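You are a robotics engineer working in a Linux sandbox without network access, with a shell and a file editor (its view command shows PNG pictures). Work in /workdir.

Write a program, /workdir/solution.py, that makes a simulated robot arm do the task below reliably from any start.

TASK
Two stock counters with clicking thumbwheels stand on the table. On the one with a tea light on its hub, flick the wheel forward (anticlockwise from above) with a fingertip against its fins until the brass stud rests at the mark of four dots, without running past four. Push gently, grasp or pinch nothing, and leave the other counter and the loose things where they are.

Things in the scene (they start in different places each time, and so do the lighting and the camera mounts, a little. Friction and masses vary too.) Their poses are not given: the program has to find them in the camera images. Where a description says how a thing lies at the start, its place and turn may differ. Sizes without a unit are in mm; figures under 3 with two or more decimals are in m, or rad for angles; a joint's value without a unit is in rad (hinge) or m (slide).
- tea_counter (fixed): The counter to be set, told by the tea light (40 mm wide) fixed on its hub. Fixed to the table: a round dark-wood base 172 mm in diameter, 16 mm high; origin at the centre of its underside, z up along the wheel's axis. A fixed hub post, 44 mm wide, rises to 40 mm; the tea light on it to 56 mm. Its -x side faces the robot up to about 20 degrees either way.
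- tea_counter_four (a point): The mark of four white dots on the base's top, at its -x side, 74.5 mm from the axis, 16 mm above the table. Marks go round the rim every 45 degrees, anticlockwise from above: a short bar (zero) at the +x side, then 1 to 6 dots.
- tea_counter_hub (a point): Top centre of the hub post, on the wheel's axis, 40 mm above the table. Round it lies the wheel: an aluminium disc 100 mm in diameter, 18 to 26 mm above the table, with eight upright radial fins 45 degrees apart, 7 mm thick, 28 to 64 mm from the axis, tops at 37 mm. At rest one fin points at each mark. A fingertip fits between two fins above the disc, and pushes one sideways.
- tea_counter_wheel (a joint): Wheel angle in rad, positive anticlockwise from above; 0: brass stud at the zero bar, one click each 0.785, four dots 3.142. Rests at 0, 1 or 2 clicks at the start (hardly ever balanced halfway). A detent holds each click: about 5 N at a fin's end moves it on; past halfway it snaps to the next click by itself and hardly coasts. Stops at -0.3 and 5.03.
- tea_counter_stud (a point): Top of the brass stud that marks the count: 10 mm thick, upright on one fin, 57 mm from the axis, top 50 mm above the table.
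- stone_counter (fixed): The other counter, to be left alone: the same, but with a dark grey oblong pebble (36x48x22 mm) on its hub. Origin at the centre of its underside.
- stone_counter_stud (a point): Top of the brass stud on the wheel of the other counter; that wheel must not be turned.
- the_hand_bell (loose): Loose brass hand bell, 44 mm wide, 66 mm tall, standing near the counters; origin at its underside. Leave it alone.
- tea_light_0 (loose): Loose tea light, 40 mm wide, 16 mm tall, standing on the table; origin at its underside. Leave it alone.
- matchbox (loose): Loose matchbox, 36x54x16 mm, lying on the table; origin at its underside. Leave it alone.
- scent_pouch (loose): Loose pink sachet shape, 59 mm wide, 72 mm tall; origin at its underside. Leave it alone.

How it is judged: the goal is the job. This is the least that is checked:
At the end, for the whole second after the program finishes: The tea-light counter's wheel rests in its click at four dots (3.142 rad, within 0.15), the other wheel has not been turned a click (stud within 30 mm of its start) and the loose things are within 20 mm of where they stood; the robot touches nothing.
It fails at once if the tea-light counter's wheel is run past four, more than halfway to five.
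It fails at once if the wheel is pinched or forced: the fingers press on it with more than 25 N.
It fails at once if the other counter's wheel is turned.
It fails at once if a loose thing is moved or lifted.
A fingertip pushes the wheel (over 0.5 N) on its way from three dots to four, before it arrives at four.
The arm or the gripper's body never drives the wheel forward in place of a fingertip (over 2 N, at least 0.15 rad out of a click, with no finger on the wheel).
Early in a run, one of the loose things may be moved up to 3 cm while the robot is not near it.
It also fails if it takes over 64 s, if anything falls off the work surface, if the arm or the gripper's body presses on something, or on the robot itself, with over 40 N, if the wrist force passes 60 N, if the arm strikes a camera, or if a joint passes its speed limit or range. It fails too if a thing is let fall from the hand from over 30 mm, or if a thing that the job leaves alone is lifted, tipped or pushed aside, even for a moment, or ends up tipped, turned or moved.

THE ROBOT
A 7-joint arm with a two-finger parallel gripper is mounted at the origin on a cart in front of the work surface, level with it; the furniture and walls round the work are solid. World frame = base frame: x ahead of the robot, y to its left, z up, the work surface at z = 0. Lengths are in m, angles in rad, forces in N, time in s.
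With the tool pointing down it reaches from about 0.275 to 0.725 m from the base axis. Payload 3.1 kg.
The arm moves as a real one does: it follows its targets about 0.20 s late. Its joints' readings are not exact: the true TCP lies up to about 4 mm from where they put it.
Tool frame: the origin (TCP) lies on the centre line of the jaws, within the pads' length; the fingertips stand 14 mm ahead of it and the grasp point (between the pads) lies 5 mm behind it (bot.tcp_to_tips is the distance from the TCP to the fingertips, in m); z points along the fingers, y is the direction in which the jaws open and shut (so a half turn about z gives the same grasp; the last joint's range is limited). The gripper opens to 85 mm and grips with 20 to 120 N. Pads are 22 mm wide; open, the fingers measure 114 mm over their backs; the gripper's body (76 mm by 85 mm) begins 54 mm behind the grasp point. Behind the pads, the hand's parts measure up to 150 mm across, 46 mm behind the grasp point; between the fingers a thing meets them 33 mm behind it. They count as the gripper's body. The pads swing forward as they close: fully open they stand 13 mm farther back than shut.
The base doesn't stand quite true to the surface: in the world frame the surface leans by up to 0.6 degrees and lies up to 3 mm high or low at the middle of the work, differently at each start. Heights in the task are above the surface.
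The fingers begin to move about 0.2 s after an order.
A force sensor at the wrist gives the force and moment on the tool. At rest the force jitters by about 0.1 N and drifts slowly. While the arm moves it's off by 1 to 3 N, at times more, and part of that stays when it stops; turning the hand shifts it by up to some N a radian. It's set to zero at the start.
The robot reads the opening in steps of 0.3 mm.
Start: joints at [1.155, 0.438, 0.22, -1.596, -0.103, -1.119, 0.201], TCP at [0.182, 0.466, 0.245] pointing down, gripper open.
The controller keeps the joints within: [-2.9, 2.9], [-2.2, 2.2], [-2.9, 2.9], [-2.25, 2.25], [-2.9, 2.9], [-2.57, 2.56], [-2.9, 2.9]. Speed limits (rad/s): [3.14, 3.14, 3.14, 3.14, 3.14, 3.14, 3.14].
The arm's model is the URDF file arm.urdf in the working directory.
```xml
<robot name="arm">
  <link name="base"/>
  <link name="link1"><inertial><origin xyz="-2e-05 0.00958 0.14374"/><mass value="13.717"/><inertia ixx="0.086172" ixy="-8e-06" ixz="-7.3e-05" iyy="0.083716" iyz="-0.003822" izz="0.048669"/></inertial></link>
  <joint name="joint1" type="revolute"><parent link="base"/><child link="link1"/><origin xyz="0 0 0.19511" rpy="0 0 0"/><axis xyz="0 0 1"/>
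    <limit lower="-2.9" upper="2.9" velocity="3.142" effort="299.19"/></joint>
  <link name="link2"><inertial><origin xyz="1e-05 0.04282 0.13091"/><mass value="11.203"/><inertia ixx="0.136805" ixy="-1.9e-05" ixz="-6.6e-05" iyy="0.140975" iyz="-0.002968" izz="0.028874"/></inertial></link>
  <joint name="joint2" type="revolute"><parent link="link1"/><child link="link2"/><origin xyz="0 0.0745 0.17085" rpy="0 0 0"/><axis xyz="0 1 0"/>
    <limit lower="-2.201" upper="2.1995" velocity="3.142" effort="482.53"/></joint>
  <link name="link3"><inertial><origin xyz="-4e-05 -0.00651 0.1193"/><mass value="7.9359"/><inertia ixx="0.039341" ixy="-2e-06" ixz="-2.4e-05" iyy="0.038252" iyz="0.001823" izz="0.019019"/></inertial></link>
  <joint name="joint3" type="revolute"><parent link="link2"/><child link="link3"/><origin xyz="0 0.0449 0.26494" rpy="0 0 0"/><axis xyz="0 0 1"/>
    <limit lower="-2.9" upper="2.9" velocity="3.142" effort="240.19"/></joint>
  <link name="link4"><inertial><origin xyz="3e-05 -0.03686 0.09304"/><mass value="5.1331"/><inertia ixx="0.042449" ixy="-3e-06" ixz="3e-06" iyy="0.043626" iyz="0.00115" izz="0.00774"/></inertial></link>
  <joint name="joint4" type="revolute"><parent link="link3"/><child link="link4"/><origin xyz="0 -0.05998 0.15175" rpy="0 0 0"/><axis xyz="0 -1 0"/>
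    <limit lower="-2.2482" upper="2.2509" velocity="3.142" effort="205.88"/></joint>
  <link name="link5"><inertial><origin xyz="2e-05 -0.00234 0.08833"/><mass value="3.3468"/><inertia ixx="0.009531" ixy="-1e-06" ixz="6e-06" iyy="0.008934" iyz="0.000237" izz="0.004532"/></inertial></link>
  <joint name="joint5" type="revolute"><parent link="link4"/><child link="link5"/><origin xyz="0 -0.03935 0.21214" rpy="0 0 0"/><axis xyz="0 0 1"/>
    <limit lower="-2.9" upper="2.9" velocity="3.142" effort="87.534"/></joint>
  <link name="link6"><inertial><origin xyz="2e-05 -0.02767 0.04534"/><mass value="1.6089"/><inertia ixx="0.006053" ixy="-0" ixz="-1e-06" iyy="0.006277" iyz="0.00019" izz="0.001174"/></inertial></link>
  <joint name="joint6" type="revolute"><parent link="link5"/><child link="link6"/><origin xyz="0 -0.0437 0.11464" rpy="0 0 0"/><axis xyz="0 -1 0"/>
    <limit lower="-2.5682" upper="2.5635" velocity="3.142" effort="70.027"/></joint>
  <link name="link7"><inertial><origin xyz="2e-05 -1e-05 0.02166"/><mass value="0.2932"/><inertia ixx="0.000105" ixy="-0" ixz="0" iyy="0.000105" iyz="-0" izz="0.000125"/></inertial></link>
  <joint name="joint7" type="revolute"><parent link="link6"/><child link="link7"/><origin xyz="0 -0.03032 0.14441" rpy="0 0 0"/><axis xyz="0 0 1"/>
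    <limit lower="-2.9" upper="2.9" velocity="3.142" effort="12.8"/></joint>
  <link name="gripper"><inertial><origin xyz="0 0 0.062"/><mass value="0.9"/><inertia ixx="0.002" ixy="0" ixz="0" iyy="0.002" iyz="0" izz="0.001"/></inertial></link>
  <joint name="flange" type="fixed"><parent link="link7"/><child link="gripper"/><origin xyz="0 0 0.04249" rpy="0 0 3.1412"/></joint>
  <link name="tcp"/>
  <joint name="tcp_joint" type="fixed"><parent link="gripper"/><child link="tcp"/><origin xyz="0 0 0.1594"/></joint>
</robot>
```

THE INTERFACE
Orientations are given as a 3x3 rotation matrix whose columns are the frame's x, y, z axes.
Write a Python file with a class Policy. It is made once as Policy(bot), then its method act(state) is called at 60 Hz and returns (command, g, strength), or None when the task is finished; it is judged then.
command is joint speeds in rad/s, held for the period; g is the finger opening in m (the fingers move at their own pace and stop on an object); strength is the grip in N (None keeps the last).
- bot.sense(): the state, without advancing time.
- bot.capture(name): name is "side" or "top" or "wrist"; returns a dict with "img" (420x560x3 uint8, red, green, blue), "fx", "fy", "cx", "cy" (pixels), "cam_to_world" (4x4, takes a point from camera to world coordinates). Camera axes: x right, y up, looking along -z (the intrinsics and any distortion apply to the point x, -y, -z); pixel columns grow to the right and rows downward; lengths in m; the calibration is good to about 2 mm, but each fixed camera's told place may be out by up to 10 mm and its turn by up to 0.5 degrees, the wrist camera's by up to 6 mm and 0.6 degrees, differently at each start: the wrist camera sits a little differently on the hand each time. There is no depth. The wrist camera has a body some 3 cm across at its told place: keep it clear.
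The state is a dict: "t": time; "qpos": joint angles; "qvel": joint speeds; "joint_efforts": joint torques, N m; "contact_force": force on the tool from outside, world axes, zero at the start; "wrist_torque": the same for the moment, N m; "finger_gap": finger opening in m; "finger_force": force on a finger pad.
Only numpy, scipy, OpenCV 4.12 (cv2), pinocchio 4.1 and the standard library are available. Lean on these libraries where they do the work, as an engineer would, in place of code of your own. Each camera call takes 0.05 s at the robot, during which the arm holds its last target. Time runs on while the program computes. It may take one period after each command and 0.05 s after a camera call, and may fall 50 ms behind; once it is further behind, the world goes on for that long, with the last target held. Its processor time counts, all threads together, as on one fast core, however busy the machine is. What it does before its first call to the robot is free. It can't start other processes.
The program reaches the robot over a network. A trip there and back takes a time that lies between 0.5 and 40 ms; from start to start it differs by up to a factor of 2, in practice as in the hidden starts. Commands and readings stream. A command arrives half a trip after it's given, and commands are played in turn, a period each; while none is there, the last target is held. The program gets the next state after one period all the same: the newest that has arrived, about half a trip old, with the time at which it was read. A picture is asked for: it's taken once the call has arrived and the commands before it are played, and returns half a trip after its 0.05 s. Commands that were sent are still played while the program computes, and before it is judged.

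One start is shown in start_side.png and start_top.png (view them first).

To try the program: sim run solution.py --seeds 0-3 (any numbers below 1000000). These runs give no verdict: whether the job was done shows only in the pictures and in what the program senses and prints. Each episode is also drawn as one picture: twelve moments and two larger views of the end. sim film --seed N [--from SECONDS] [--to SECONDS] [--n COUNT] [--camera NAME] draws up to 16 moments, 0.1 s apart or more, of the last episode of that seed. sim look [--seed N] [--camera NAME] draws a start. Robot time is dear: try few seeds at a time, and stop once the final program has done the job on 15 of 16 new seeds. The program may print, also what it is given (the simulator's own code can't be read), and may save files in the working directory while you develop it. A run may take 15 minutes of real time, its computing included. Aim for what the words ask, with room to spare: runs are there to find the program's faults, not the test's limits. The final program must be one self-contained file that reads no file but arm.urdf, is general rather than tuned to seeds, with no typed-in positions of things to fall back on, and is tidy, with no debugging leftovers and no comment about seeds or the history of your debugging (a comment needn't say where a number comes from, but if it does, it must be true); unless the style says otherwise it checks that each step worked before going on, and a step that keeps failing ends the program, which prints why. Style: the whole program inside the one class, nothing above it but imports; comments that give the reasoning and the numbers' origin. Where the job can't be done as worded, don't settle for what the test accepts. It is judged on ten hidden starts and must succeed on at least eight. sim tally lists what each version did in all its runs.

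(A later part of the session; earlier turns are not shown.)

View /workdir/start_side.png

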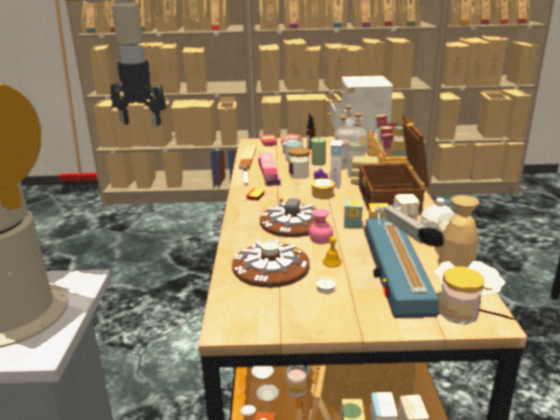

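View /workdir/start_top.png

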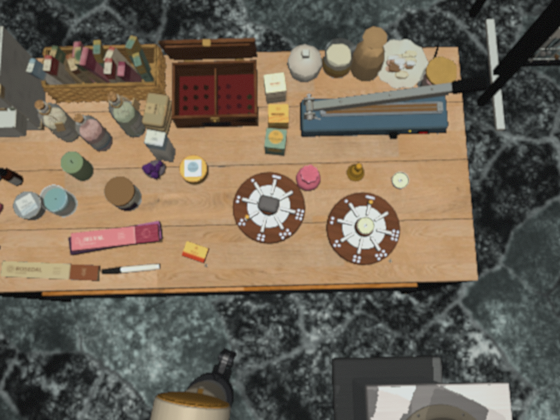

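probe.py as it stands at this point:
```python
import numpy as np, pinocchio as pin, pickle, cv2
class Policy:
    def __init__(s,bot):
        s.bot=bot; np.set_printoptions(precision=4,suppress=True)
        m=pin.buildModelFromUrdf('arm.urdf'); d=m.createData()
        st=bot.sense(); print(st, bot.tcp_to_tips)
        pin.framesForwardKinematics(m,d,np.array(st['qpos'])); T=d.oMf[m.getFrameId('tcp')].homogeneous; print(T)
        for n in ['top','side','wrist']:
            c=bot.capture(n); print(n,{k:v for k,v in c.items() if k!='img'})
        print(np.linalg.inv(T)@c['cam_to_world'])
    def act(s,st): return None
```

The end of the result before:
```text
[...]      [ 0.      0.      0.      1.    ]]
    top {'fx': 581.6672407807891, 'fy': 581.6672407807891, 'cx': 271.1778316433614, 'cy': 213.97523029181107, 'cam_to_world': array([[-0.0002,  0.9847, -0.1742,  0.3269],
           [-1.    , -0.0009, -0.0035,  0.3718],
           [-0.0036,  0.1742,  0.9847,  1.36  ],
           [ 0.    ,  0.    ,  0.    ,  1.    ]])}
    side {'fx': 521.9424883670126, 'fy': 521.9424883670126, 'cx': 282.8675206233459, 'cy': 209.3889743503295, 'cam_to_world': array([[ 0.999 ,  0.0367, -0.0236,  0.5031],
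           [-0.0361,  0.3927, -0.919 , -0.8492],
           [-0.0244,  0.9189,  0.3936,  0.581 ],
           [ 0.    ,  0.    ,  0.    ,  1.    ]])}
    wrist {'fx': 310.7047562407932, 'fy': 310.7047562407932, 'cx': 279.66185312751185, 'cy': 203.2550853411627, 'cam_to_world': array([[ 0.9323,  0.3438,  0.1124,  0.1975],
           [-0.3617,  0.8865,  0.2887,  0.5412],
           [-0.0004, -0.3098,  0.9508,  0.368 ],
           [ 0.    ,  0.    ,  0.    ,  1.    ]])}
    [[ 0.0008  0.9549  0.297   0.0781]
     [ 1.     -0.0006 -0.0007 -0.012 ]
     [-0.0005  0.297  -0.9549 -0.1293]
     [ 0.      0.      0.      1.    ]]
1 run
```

```bash
cd /workdir; cat > probe.py <<'E'
import numpy as np, pinocchio as pin, pickle, cv2, time
class Policy:
    DT=1/60
    def __init__(s,bot):
        s.bot=bot; np.set_printoptions(precision=4,suppress=True)
        s.m=pin.buildModelFromUrdf('arm.urdf'); s.d=s.m.createData(); s.f=s.m.getFrameId('tcp')
        s.st=bot.sense(); s.q=np.array(s.st['qpos']); s.q0=s.q.copy(); s.g=s.run(); s.log=[]; s.shots=[]
    def act(s,st):
        s.st=st; s.log.append((dict(st),s.q.copy()))
        v=next(s.g,None)
        if v is None:
            pickle.dump((s.log,s.shots),open(f'd/p{time.time():.2f}.pk','wb')); return None
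        s.q=s.q+v*s.DT
        return v,0.0,20
    def fk(s,q):
        pin.framesForwardKinematics(s.m,s.d,q); return s.d.oMf[s.f].copy()
    def ik(s,p,yaw):
        c,n=np.cos(yaw),np.sin(yaw); R=np.array([[c,n,0],[n,-c,0],[0,0,-1.]]); q=s.q.copy()
        for _ in range(3):
            T=s.fk(q); e=np.r_[p-T.translation,pin.log3(R@T.rotation.T)]
            J=pin.computeFrameJacobian(s.m,s.d,q,s.f,pin.LOCAL_WORLD_ALIGNED)
            q+=J.T@np.linalg.solve(J@J.T+1e-5*np.eye(6),e)
        return q
    def move(s,p,yaw,T):
        A=s.fk(s.q); p0=A.translation; y0=np.arctan2(A.rotation[1,0],A.rotation[0,0]); n=int(T*60)
        for i in range(1,n+1):
            u=i/n; u=u**3*(10-15*u+6*u*u)
            yield np.clip((s.ik(p0+u*(p-p0),y0+u*(yaw-y0))-s.q)*60,-1.5,1.5)
    def wait(s,T):
        for _ in range(int(T*60)): yield np.zeros(7)
    def shot(s,n):
        c=s.bot.capture(n); s.shots.append((n,c,dict(s.st))); return c
    def proj(s,c,P):
        T=c['cam_to_world']; v=(P-T[:3,3])@T[:3,:3]
        return np.stack([c['cx']-c['fx']*v[...,0]/v[...,2],c['cy']+c['fy']*v[...,1]/v[...,2]],-1).astype(np.float32)
    def run(s):
        c=s.shot('top')
        X,Y=np.meshgrid(np.arange(.15,.9,.002),np.arange(-.5,.8,.002),indexing='ij')
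        im=cv2.remap(c['img'],s.proj(c,np.stack([X,Y,0*X+.02],-1)),None,cv2.INTER_LINEAR).astype(np.float32)
        r=np.hypot(*np.mgrid[-48:49,-48:49])*2
        t=np.zeros((97,97,3),np.float32); t[:]=(200,155,110); t[r<86]=(95,55,35); t[r<52]=(210,210,210)
        sc=cv2.matchTemplate(im,t,cv2.TM_CCOEFF_NORMED,mask=((r>28)&(r<96)).astype(np.float32)); sc=np.nan_to_num(sc,posinf=0,neginf=0)
        out=[]
        for k in range(3):
            _,v,_,(j,i)=cv2.minMaxLoc(sc); cv2.circle(sc,(j,i),70,-1,-1)
            out.append((im[i+43:i+54,j+43:j+54].mean(),X[i+48,0],Y[0,j+48],v))
        print(np.array(out))
        _,x,y,_=max(out[:2]); az=np.arctan2(y,x)
        for k,(a,z) in enumerate([(-.7,.135),(.2,.135),(1.1,.135),(.4,.09)]):
            yaw=az+a
            yield from s.move(np.array([x-.052*np.cos(yaw),y-.052*np.sin(yaw),z]),yaw,3 if k==0 else 1.5)
            yield from s.wait(.7)
            s.shot('wrist'); print(s.st['t'],s.q,s.st['qpos']-s.q,s.st['contact_force'])
E
sim run probe.py --seeds 0-2; python -c "
import pickle,glob,cv2,numpy as np
R=[np.hstack([c['img'] for n,c,_ in pickle.load(open(f,'rb'))[1][1:]]) for f in sorted(glob.glob('d/p*.pk'))]
cv2.imwrite('m.png',np.vstack(R)[...,::-1])"
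```

View /workdir/m.png

```text
seed 0: ran (11.9 s)
  peaks (forces smoothed over 0.04 s; joint_speed as a share of its limit): {'wrist_N': 0.7, 'joint_speed': 0.32}
  printed:
    [[214.4408   0.52     0.056    0.7874]
     [107.4656   0.582    0.38     0.7778]
     [100.2259   0.298    0.274    0.3188]]
    3.7583 [ 0.4375  0.7188 -0.2399 -1.5904  0.2084 -0.8576  0.711 ] [ 0.     -0.0074 -0.0009  0.0059 -0.0012  0.      0.    ] [ 0.4442 -0.8522 -0.0531]
    6.0167 [ 0.2255  0.614  -0.0377 -1.727   0.0303 -0.8011 -0.1332] [ 0.     -0.0072 -0.0011  0.0061 -0.0011 -0.0003  0.    ] [ 0.5481 -0.1375  0.0326]
    8.2833 [-0.0143  0.5909  0.1996 -1.7321 -0.1498 -0.8334 -0.9537] [ 0.     -0.0073 -0.001   0.0058 -0.0012  0.0002 -0.    ] [0.1461 0.0852 0.0098]
    10.5417 [ 0.1781  0.6867  0.0005 -1.7641 -0.0005 -0.6908 -0.3281] [-0.0002 -0.0075 -0.0008  0.006  -0.0013 -0.0002 -0.    ] [ 0.6925 -0.1735  0.1796]
seed 1: ran (11.9 s)
  peaks (forces smoothed over 0.04 s; joint_speed as a share of its limit): {'wrist_N': 0.82, 'joint_speed': 0.33}
  printed:
    [[220.6281   0.502    0.41     0.7961]
     [103.9256   0.494    0.106    0.7488]
     [103.6612   0.288    0.28     0.3187]]
    3.7583 [ 0.8144  0.8599  0.028  -1.2035 -0.0241 -1.0785  0.8595] [-0.0001 -0.0073 -0.0009  0.0002 -0.0012  0.      0.    ] [-0.4138 -0.0459 -0.2915]
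    6.0167 [ 0.6421  0.7778  0.2056 -1.3472 -0.1676 -1.0334 -0.0085] [-0.0001 -0.0071 -0.0011  0.0004 -0.001  -0.0003  0.0001] [-0.0814  0.0534 -0.1632]
    8.2833 [ 0.4512  0.79    0.4416 -1.3258 -0.3473 -1.1015 -0.8498] [-0.0001 -0.0074 -0.001   0.0001 -0.0012  0.0002 -0.    ] [ 0.2633  0.2533 -0.005 ]
    10.5417 [ 0.608   0.8378  0.2332 -1.3833 -0.2135 -0.9451 -0.1925] [-0.0003 -0.0072 -0.0008  0.0004 -0.0013 -0.0001 -0.    ] [ 0.193  -0.1386 -0.0272]
seed 2: ran (11.94 s, 0.07 s of it while the program computed)
  peaks (forces smoothed over 0.04 s; joint_speed as a share of its limit): {'wrist_N': 0.73, 'joint_speed': 0.32}
  printed:
    [[220.4573   0.568    0.106    0.7512]
     [114.7052   0.57     0.406    0.6957]
     [ 96.1074   0.302    0.27     0.3127]]
    3.825 [ 0.4462  0.7908 -0.1746 -1.4136  0.1524 -0.9504  0.7496] [ 0.     -0.0074 -0.0009  0.0002 -0.0012 -0.      0.    ] [-0.0282 -0.2865  0.2522]
    6.0833 [ 0.2559  0.6935  0.0184 -1.5514 -0.0151 -0.8968 -0.1046] [ 0.     -0.0072 -0.0011  0.0004 -0.001  -0.0003  0.    ] [-0.1191 -0.4537 -0.0788]
    8.3333 [ 0.0377  0.6798  0.2546 -1.5481 -0.1975 -0.939  -0.9291] [ 0.     -0.0073 -0.001  -0.     -0.0012  0.0002 -0.    ] [-0.0368 -0.2241 -0.1253]
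    10.5917 [ 0.2142  0.7585  0.0539 -1.5878 -0.0519 -0.7967 -0.2945] [-0.0001 -0.0074 -0.0008  0.0004 -0.0013 -0.0002 -0.    ] [ 0.0684 -0.3463  0.147 ]
seed 0 drawn, picture: /workdir/pics/film_4_0.png
seed 1 drawn, picture: /workdir/pics/film_4_1.png
seed 2 drawn, picture: /workdir/pics/film_4_2.png
3 run
```

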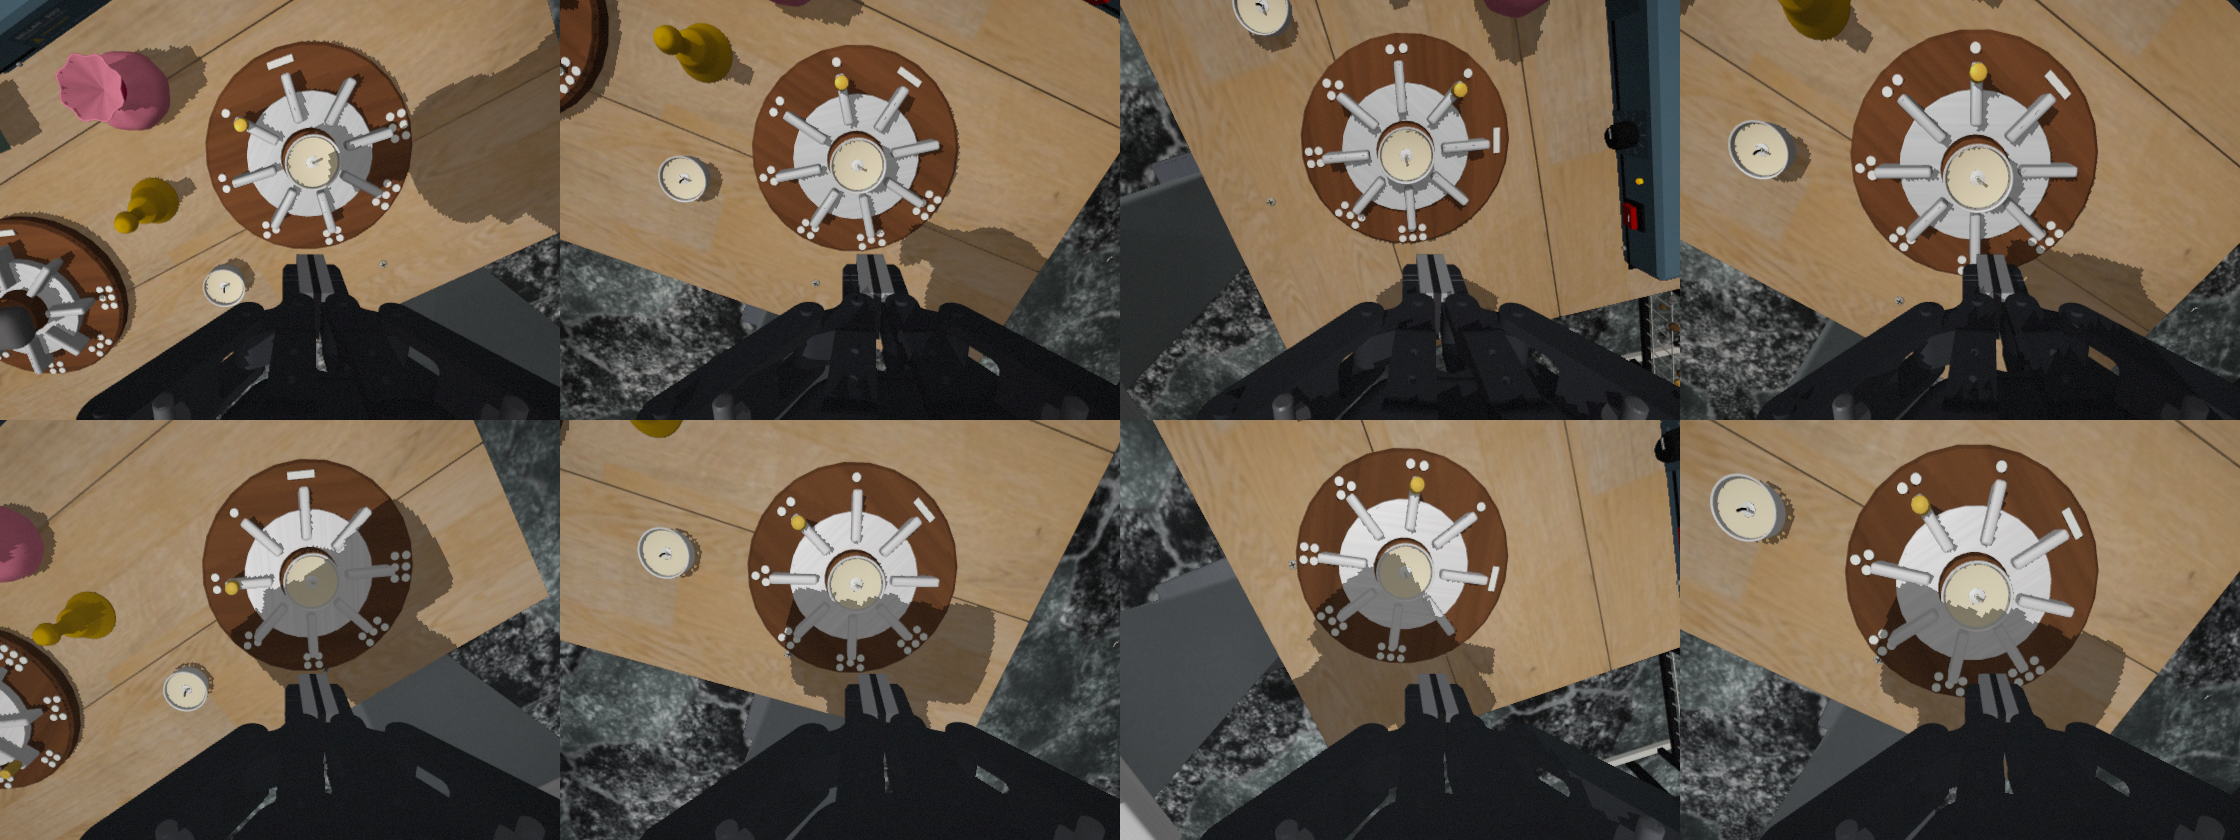

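```bash
cd /workdir; ls d; cat > a.py <<'E'
import pickle,glob,cv2,numpy as np
np.set_printoptions(precision=4,suppress=True,linewidth=150)
def proj(c,P):
    T=c['cam_to_world']; v=(P-T[:3,3])@T[:3,:3]
    return np.stack([c['cx']-c['fx']*v[...,0]/v[...,2],c['cy']+c['fy']*v[...,1]/v[...,2]],-1).astype(np.float32)
R=[]
for f in sorted(glob.glob('d/p*.pk')):
    log,sh=pickle.load(open(f,'rb'))
    for i in [0,1,2,4,8,12,20,30,60,100,180,190,200,210,220]: print(log[i][0]['t'],log[i][0]['qpos']-log[i][1])
    T=sh[2][1]['cam_to_world']; c=sh[2][1]
    d=T[:3,:3]@np.array([(295-c['cx'])/c['fx'],-(148-c['cy'])/c['fy'],-1]); p=T[:3,3]+d*(.016-T[2,3])/d[2]
    X,Y=np.meshgrid(np.arange(.1,-.1,-.0004),np.arange(.1,-.1,-.0004),indexing='ij')
    R.append(np.hstack([cv2.remap(c['img'],proj(c,p+np.stack([X,Y,0*X],-1)),None,cv2.INTER_CUBIC) for n,c,_ in sh[1:]]))
cv2.imwrite('m.png',np.vstack(R)[...,::-1])
E
python a.py
```

View /workdir/m.png

```text
p1799214931.36.pk
p1799214931.65.pk
0.0 [0. 0. 0. 0. 0. 0. 0.]
0.1417 [-0.0036  0.0048  0.0038  0.0089  0.001  -0.0118 -0.0015]
0.1583 [-0.0037  0.0048  0.0037  0.0089  0.001  -0.0118 -0.0015]
0.1917 [-0.0037  0.0048  0.0037  0.009   0.0009 -0.0119 -0.0015]
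0.2583 [-0.0034  0.0049  0.0043  0.0092  0.0008 -0.0118 -0.002 ]
0.325 [-0.0026  0.0037  0.0051  0.0102  0.0002 -0.0081 -0.0031]
0.4583 [ 0.001  -0.0016  0.0072  0.01   -0.0026 -0.0076 -0.0065]
0.625 [ 0.011  -0.0038  0.0159  0.0147 -0.01   -0.0131 -0.0143]
1.125 [ 0.0428 -0.0133  0.0481  0.0267 -0.024  -0.0343 -0.0412]
1.7917 [ 0.0924 -0.0597  0.0427 -0.0347 -0.0332 -0.0186 -0.0524]
3.125 [ 0.0039 -0.0104 -0.0003 -0.0045 -0.0019  0.0019 -0.004 ]
3.2917 [ 0.0012 -0.0082 -0.0006 -0.001  -0.0013  0.0005 -0.0007]
3.4583 [ 0.0006 -0.0078 -0.0008 -0.0002 -0.0012  0.0001 -0.0001]
3.625 [ 0.0002 -0.0075 -0.0009  0.0001 -0.0012  0.      0.    ]
3.7917 [ 0.     -0.0074 -0.0009  0.0002 -0.0012 -0.      0.    ]
0.0 [0. 0. 0. 0. 0. 0. 0.]
0.075 [-0.0047  0.0084  0.0057  0.0151 -0.0004 -0.0203 -0.0003]
0.0917 [-0.0045  0.0084  0.0059  0.015  -0.0004 -0.0203 -0.0003]
0.125 [-0.0044  0.0085  0.0061  0.0151 -0.0003 -0.0204 -0.0004]
0.1917 [-0.0045  0.0083  0.0063  0.0151 -0.0007 -0.0187 -0.0009]
0.2583 [-0.0036  0.0058  0.0064  0.0128 -0.0012 -0.0119 -0.0022]
0.3917 [ 0.0001 -0.0004  0.008   0.0138 -0.0045 -0.0095 -0.0079]
0.5583 [ 0.008  -0.0012  0.018   0.0237 -0.0123 -0.0154 -0.0173]
1.0583 [ 0.038  -0.0046  0.0556  0.0481 -0.0275 -0.0418 -0.0492]
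1.725 [ 0.0995 -0.0583  0.0536 -0.0027 -0.0411 -0.0304 -0.047 ]
3.0583 [ 0.0046 -0.0109 -0.0001  0.0014 -0.0024  0.0018 -0.0036]
3.225 [ 0.0014 -0.0084 -0.0006  0.0047 -0.0014  0.0005 -0.0007]
3.3917 [ 0.0007 -0.0078 -0.0008  0.0055 -0.0012  0.0002 -0.0001]
3.5583 [ 0.0003 -0.0075 -0.0009  0.0058 -0.0012  0.0001  0.    ]
3.725 [ 0.     -0.0074 -0.0009  0.0059 -0.0012  0.      0.    ]
```

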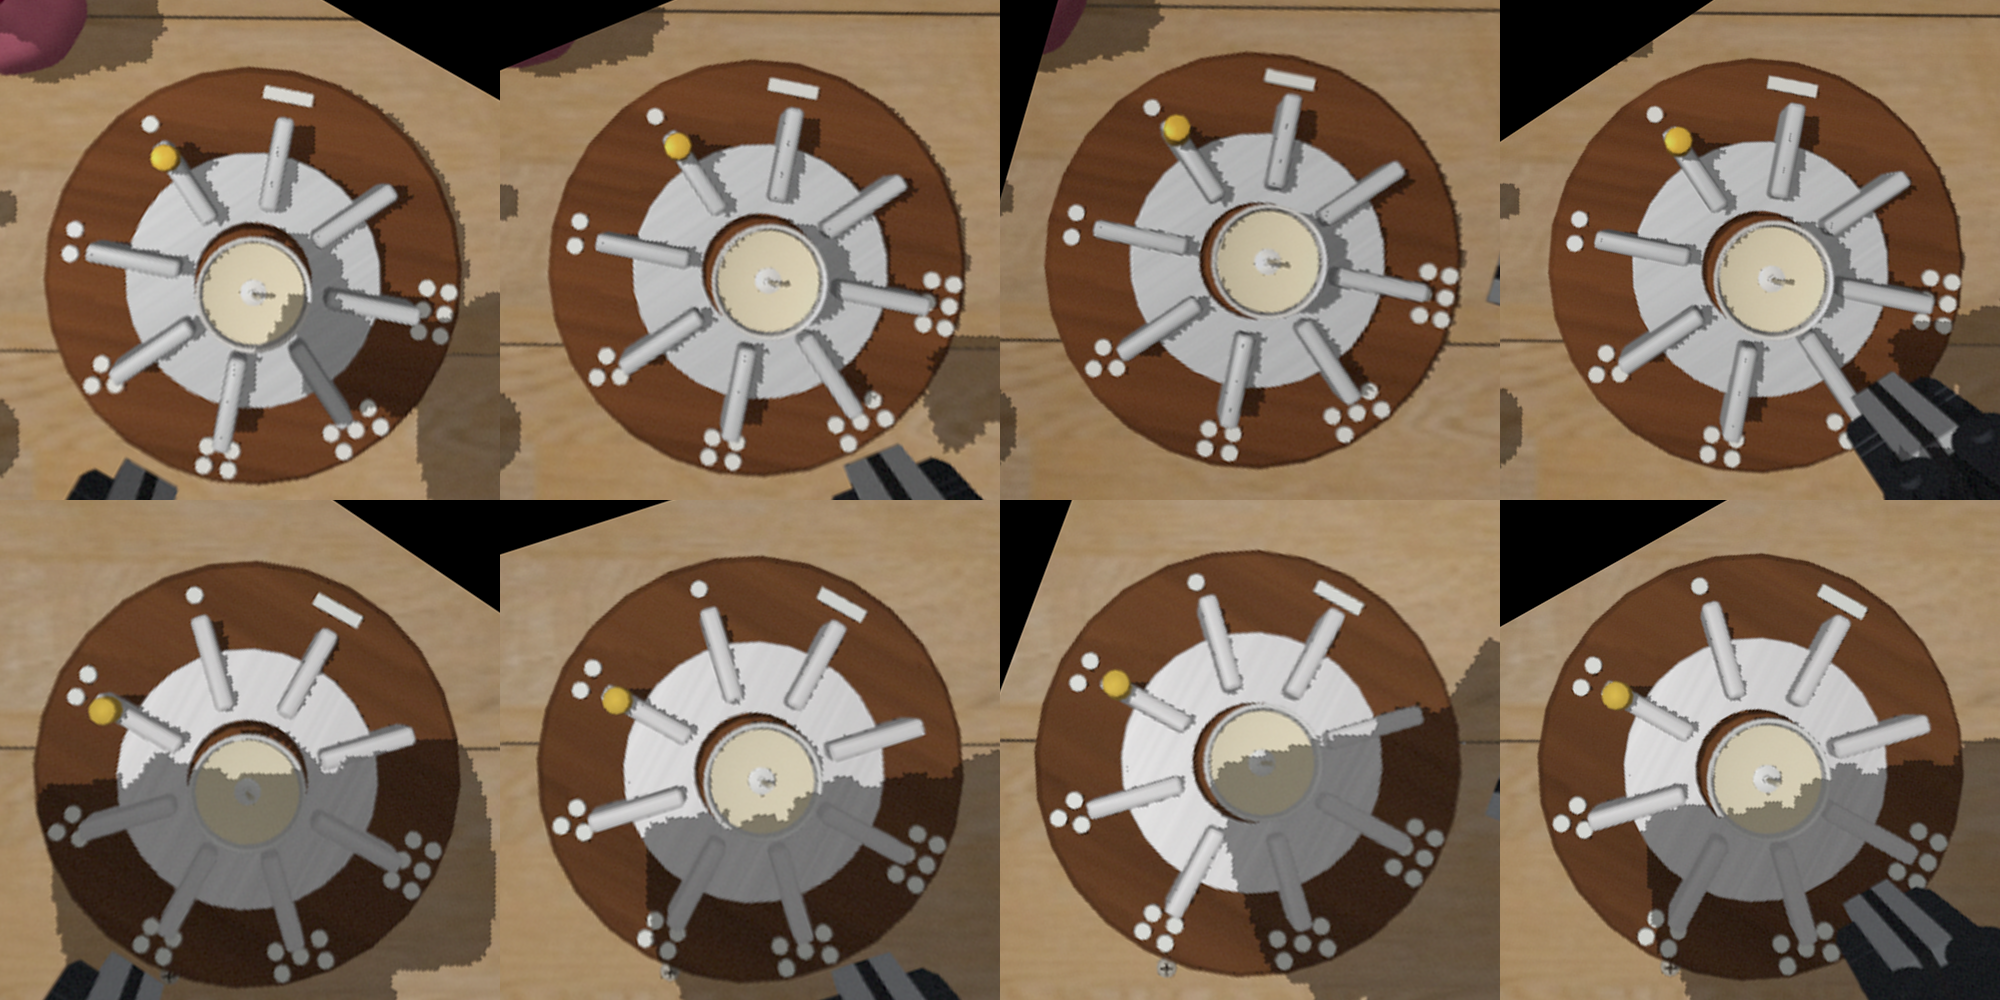

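```bash
cd /workdir; cat > b.py <<'E'
import pickle,glob,cv2,numpy as np
from scipy.optimize import least_squares
np.set_printoptions(precision=1,suppress=True,linewidth=170)
def proj(c,P):
    T=c['cam_to_world']; v=(P-T[:3,3])@T[:3,:3]
    return np.stack([c['cx']-c['fx']*v[...,0]/v[...,2],c['cy']+c['fy']*v[...,1]/v[...,2]],-1).astype(np.float32)
R=[];Z=[]
for f in sorted(glob.glob('d/p*.pk')):
    log,sh=pickle.load(open(f,'rb'))
    T=sh[2][1]['cam_to_world']; c=sh[2][1]
    d=T[:3,:3]@np.array([(295-c['cx'])/c['fx'],-(148-c['cy'])/c['fy'],-1]); p=T[:3,3]+d*(.016-T[2,3])/d[2]
    X,Y=np.meshgrid(np.arange(.1,-.1,-.0004),np.arange(.1,-.1,-.0004),indexing='ij')
    row=[];allp=[]
    for n,c,_ in sh[1:]:
        im=cv2.remap(c['img'],proj(c,p+np.stack([X,Y,0*X],-1)),None,cv2.INTER_LINEAR).astype(float)
        w=im[...,2]/(im[...,0]+1); m=(w>.72).astype(np.uint8); row.append(np.hstack([np.clip(w*255,0,255)]))
        n,l,st,ce=cv2.connectedComponentsWithStats(m)
        k=(st[:,4]>120)&(st[:,4]<350)&(st[:,2:4].max(1)<24); P=-ce[k][:,::-1]*.4
        print(st[k,4]*.16)
        allp.append(P)
        # disc centre
        e=np.argwhere(cv2.Canny(((w>.46)*255).astype(np.uint8),50,100))*-.4
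        c0=np.array([-106.,-101]);
        for tol in (10,4,2):
            rr=np.linalg.norm(e-c0[:2],axis=1); ee=e[abs(rr-(84 if tol==10 else c0[2]))<tol]
            c0=least_squares(lambda x:np.linalg.norm(ee-x[:2],axis=1)-x[2],[*c0[:2],84],loss='cauchy',f_scale=.5).x
        Q=P-c0[:2]; a=np.arctan2(Q[:,1],Q[:,0]); r=np.hypot(*Q.T)
        one=np.argmin(np.where(r>65,abs(a-.5),9)); a=(a-a[one]+np.pi/4)%(2*np.pi); kk=np.round(a/(np.pi/4)); da=a-kk*np.pi/4
        print(c0[2],[(int(k),round(float(x),1),round(float(y),1)) for k,x,y in sorted(zip(kk,r*np.cos(da),r*np.sin(da)))])
    R.append(np.hstack(row)); Z.append(cv2.resize(sh[2][1]['img'][240:340,260:370],None,fx=7,fy=7,interpolation=cv2.INTER_CUBIC))
cv2.imwrite('m.png',np.vstack(R)); cv2.imwrite('z.png',(255*(np.hstack(Z)[...,::-1]/255)**.5))
E
python b.py
```

View /workdir/m.png

View /workdir/z.png

View /workdir/pics/film_4_0.png

```text
[38.1 40.2 40.8 39.5 40.2 38.9 37.1 40.  40.6 40.3 40.6 39.8]
82.9882871714843 [(1, 73.0, 0.0), (2, 73.3, -4.7), (2, 73.4, 5.2), (3, 70.0, -4.6), (3, 78.0, 0.2), (5, 69.9, 8.3), (5, 78.8, -9.6), (5, 78.9, 8.2), (6, 69.4, 8.0), (6, 78.2, -9.9), (6, 78.2, -0.9), (6, 78.3, 8.0)]
[37.3 38.6 38.7 41.1 41.  41.1 40.8 38.9 39.4 40.8 41.9 39.8 41. ]
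82.89858048749495 [(1, 72.8, 0.0), (2, 72.9, -4.5), (2, 72.9, 5.4), (3, 69.5, -4.1), (3, 77.4, 0.9), (5, 69.9, 9.2), (5, 69.9, -8.6), (5, 78.9, 9.1), (5, 78.9, -8.6), (6, 69.7, 8.6), (6, 78.7, -0.3), (6, 78.8, -9.1), (6, 78.8, 8.7)]
[36.6 37.  38.1 40.5 42.7 41.4 39.5 40.5 37.6 37.8 41.  39.5 39.5]
82.89398942170695 [(1, 73.1, 0.0), (2, 72.8, 5.4), (2, 72.8, -4.4), (3, 69.1, -3.8), (3, 76.9, 1.2), (5, 69.7, -7.8), (5, 78.4, 10.1), (5, 78.6, -7.7), (6, 69.7, 9.5), (6, 69.8, -8.3), (6, 78.6, 0.7), (6, 78.7, 9.6), (6, 78.8, -8.2)]
[36.  37.8 38.2 39.  40.3 40.  38.9 38.1 37.8 39.7 39.8 40. ]
82.42131539268398 [(1, 72.5, 0.0), (2, 72.5, 5.6), (2, 72.6, -4.2), (3, 69.1, -3.7), (3, 77.0, 1.2), (4, 77.7, 6.1), (4, 77.7, -3.7), (5, 69.8, -8.2), (6, 69.6, 8.7), (6, 78.6, 0.0), (6, 78.6, 8.8), (6, 78.6, -8.8)]
[41.4 34.6 28.  43.4 29.4 43.  44.  44.3 41.  41.1 41.4 44.3 45.3 44.  44.6]
84.58821702521749 [(1, 74.5, 0.0), (2, 74.7, 5.8), (2, 74.7, -4.4), (2, 88.9, 10.4), (2, 101.4, -11.2), (2, 102.8, 6.7), (3, 71.3, -4.1), (3, 79.5, 1.0), (5, 71.4, 9.4), (5, 80.4, 9.4), (5, 80.6, -8.8), (6, 71.1, 8.9), (6, 80.1, 8.9), (6, 80.1, -0.3), (6, 80.2, -9.3)]
[40.6 32.  26.6 42.7 30.9 41.9 44.3 43.5 42.2 43.  44.5 44.8 44.8 45.9 47.  39.5]
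84.55114653518575 [(1, 74.6, 0.0), (2, 74.4, 5.7), (2, 74.4, -4.4), (2, 89.3, 11.7), (2, 101.9, -9.7), (2, 103.2, 8.2), (3, 70.8, -3.7), (3, 78.8, 1.5), (4, 87.0, 11.7), (5, 71.5, -7.7), (5, 80.4, 10.6), (5, 80.7, -7.5), (6, 71.3, 9.9), (6, 80.4, 10.0), (6, 80.5, 0.9), (6, 80.7, -8.1)]
[41.4 35.4 41.  30.6 41.1 42.1 41.9 43.8 43.5 44.  44.8 43.8 42.2 44.2 42.9 44.  45.4 44.3 47. ]
84.52715560802922 [(1, 75.1, 0.0), (2, 74.6, 5.2), (2, 74.6, -4.9), (2, 89.1, 13.2), (2, 101.5, -8.4), (3, 70.5, -4.3), (3, 78.5, 0.9), (4, 70.8, -3.5), (4, 78.9, 6.8), (4, 79.1, -3.4), (4, 87.5, 12.1), (5, 71.1, -7.3), (5, 75.6, 1.9), (5, 80.0, 11.0), (5, 80.3, -7.1), (6, 71.6, -7.6), (6, 80.3, 10.7), (6, 80.5, 1.6), (6, 80.7, -7.5)]
[40.3 32.  23.  40.5 28.8 40.  42.6 42.9 42.7 43.8 44.  44.8 43.7 44.  45.4 46.1 33.4]
84.53790053292474 [(1, 74.8, 0.0), (2, 74.4, 5.7), (2, 74.5, -4.4), (2, 88.9, 11.9), (2, 101.0, -9.3), (2, 102.4, 8.6), (3, 70.6, -3.5), (3, 78.8, 1.7), (4, 71.6, -3.0), (4, 79.8, -2.8), (4, 86.5, 11.6), (5, 71.7, -7.3), (5, 81.0, -7.1), (6, 71.5, 10.3), (6, 71.9, -7.9), (6, 80.6, 10.3), (6, 80.8, 1.3)]
[ WARN:0@1.702] global loadsave.cpp:1063 imwrite_ Unsupported depth image for selected encoder is fallbacked to CV_8U.
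```

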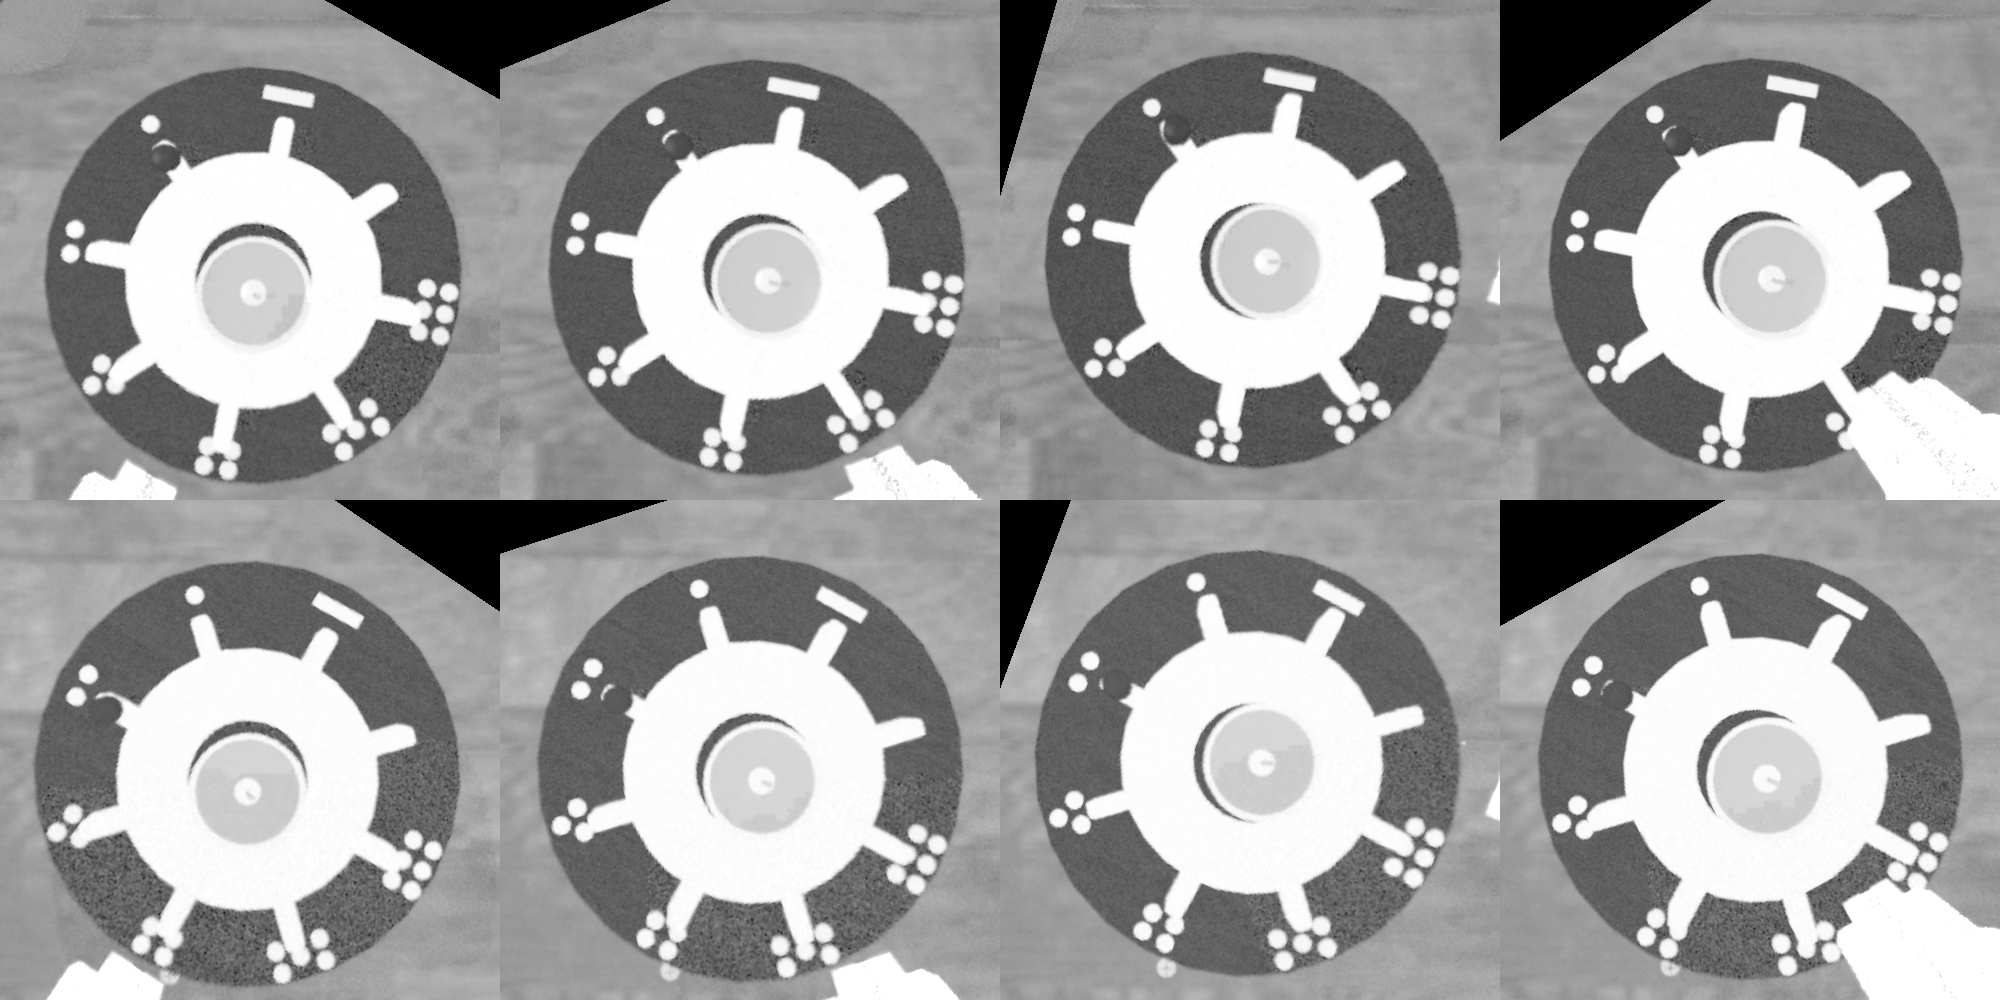

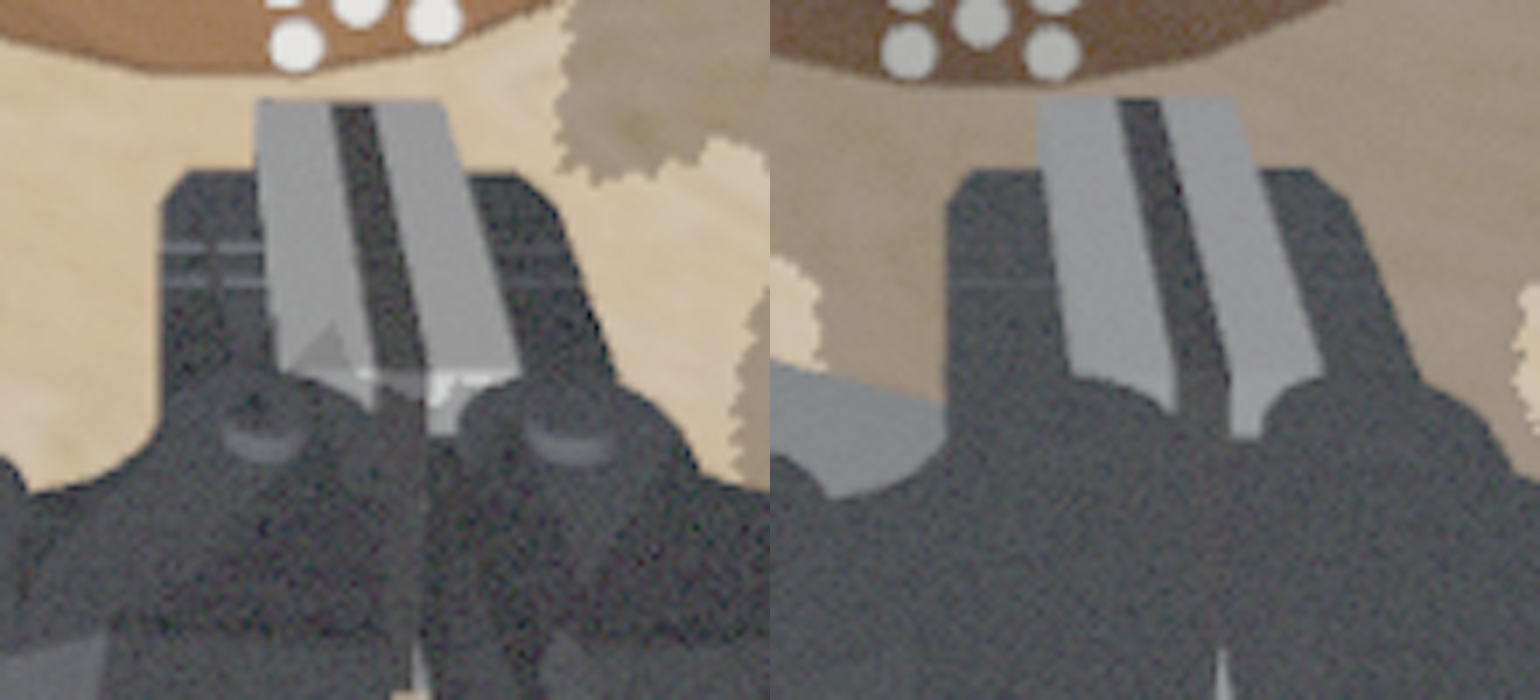

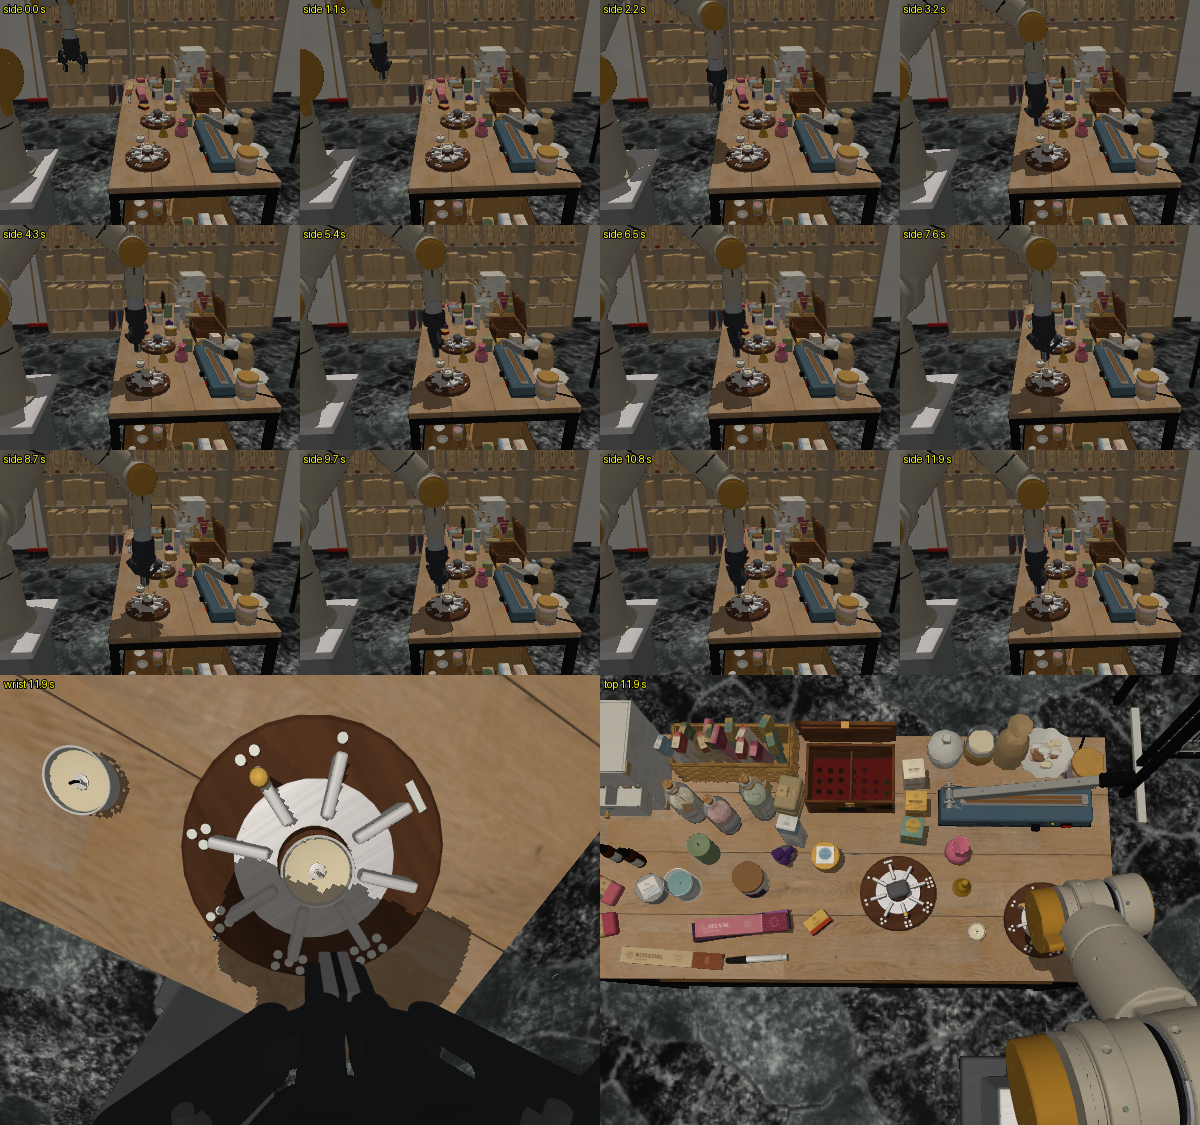

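```bash
cd /workdir; python - <<'E'
s=open('probe.py').read()
s=s[:s.index('    def run(s):')].replace("f'd/p{time.time():.2f}.pk'","'d/finger.pk'")+'''    def run(s):
        yield from s.move(np.array([.5,.1,.42]),0.,2.5)
        yield from s.move(np.array([.48,-.5,.45]),0.,3)
        yield from s.wait(.6); s.shot('side')
        yield from s.move(np.array([.48,-.5,.45]),-1.57,1.8)
        yield from s.wait(.6); s.shot('side')
'''
open('probe2.py','w').write(s)
E
sim run probe2.py --seeds 1; python -c "
import pickle,cv2,numpy as np,pinocchio as pin
m=pin.buildModelFromUrdf('arm.urdf');d=m.createData();R=[]
for n,c,st in pickle.load(open('d/finger.pk','rb'))[1]:
    pin.framesForwardKinematics(m,d,st['qpos']);p=d.oMf[m.getFrameId('tcp')].translation
    Z,X=np.meshgrid(np.arange(.11,-.03,-.0002),np.arange(-.08,.08,.0002),indexing='ij');P=p+np.stack([X,0*X,Z],-1)
    T=c['cam_to_world']; v=(P-T[:3,3])@T[:3,:3]
    im=cv2.remap(c['img'],np.stack([c['cx']-c['fx']*v[...,0]/v[...,2],c['cy']+c['fy']*v[...,1]/v[...,2]],-1).astype(np.float32),None,cv2.INTER_CUBIC)
    im=(255*(im/255)**.55).astype(np.uint8); im[::50,::4]=(0,255,0); im[::4,::50]=(0,255,0);R.append(im)
cv2.imwrite('m.png',np.hstack(R)[...,::-1])"
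```

View /workdir/m.png

```text
seed 1: ran (9.92 s)
  peaks (forces smoothed over 0.04 s; joint_speed as a share of its limit): {'wrist_N': 11.26, 'joint_speed': 0.49}
seed 1 drawn, picture: /workdir/pics/film_5_1.png
1 run
```

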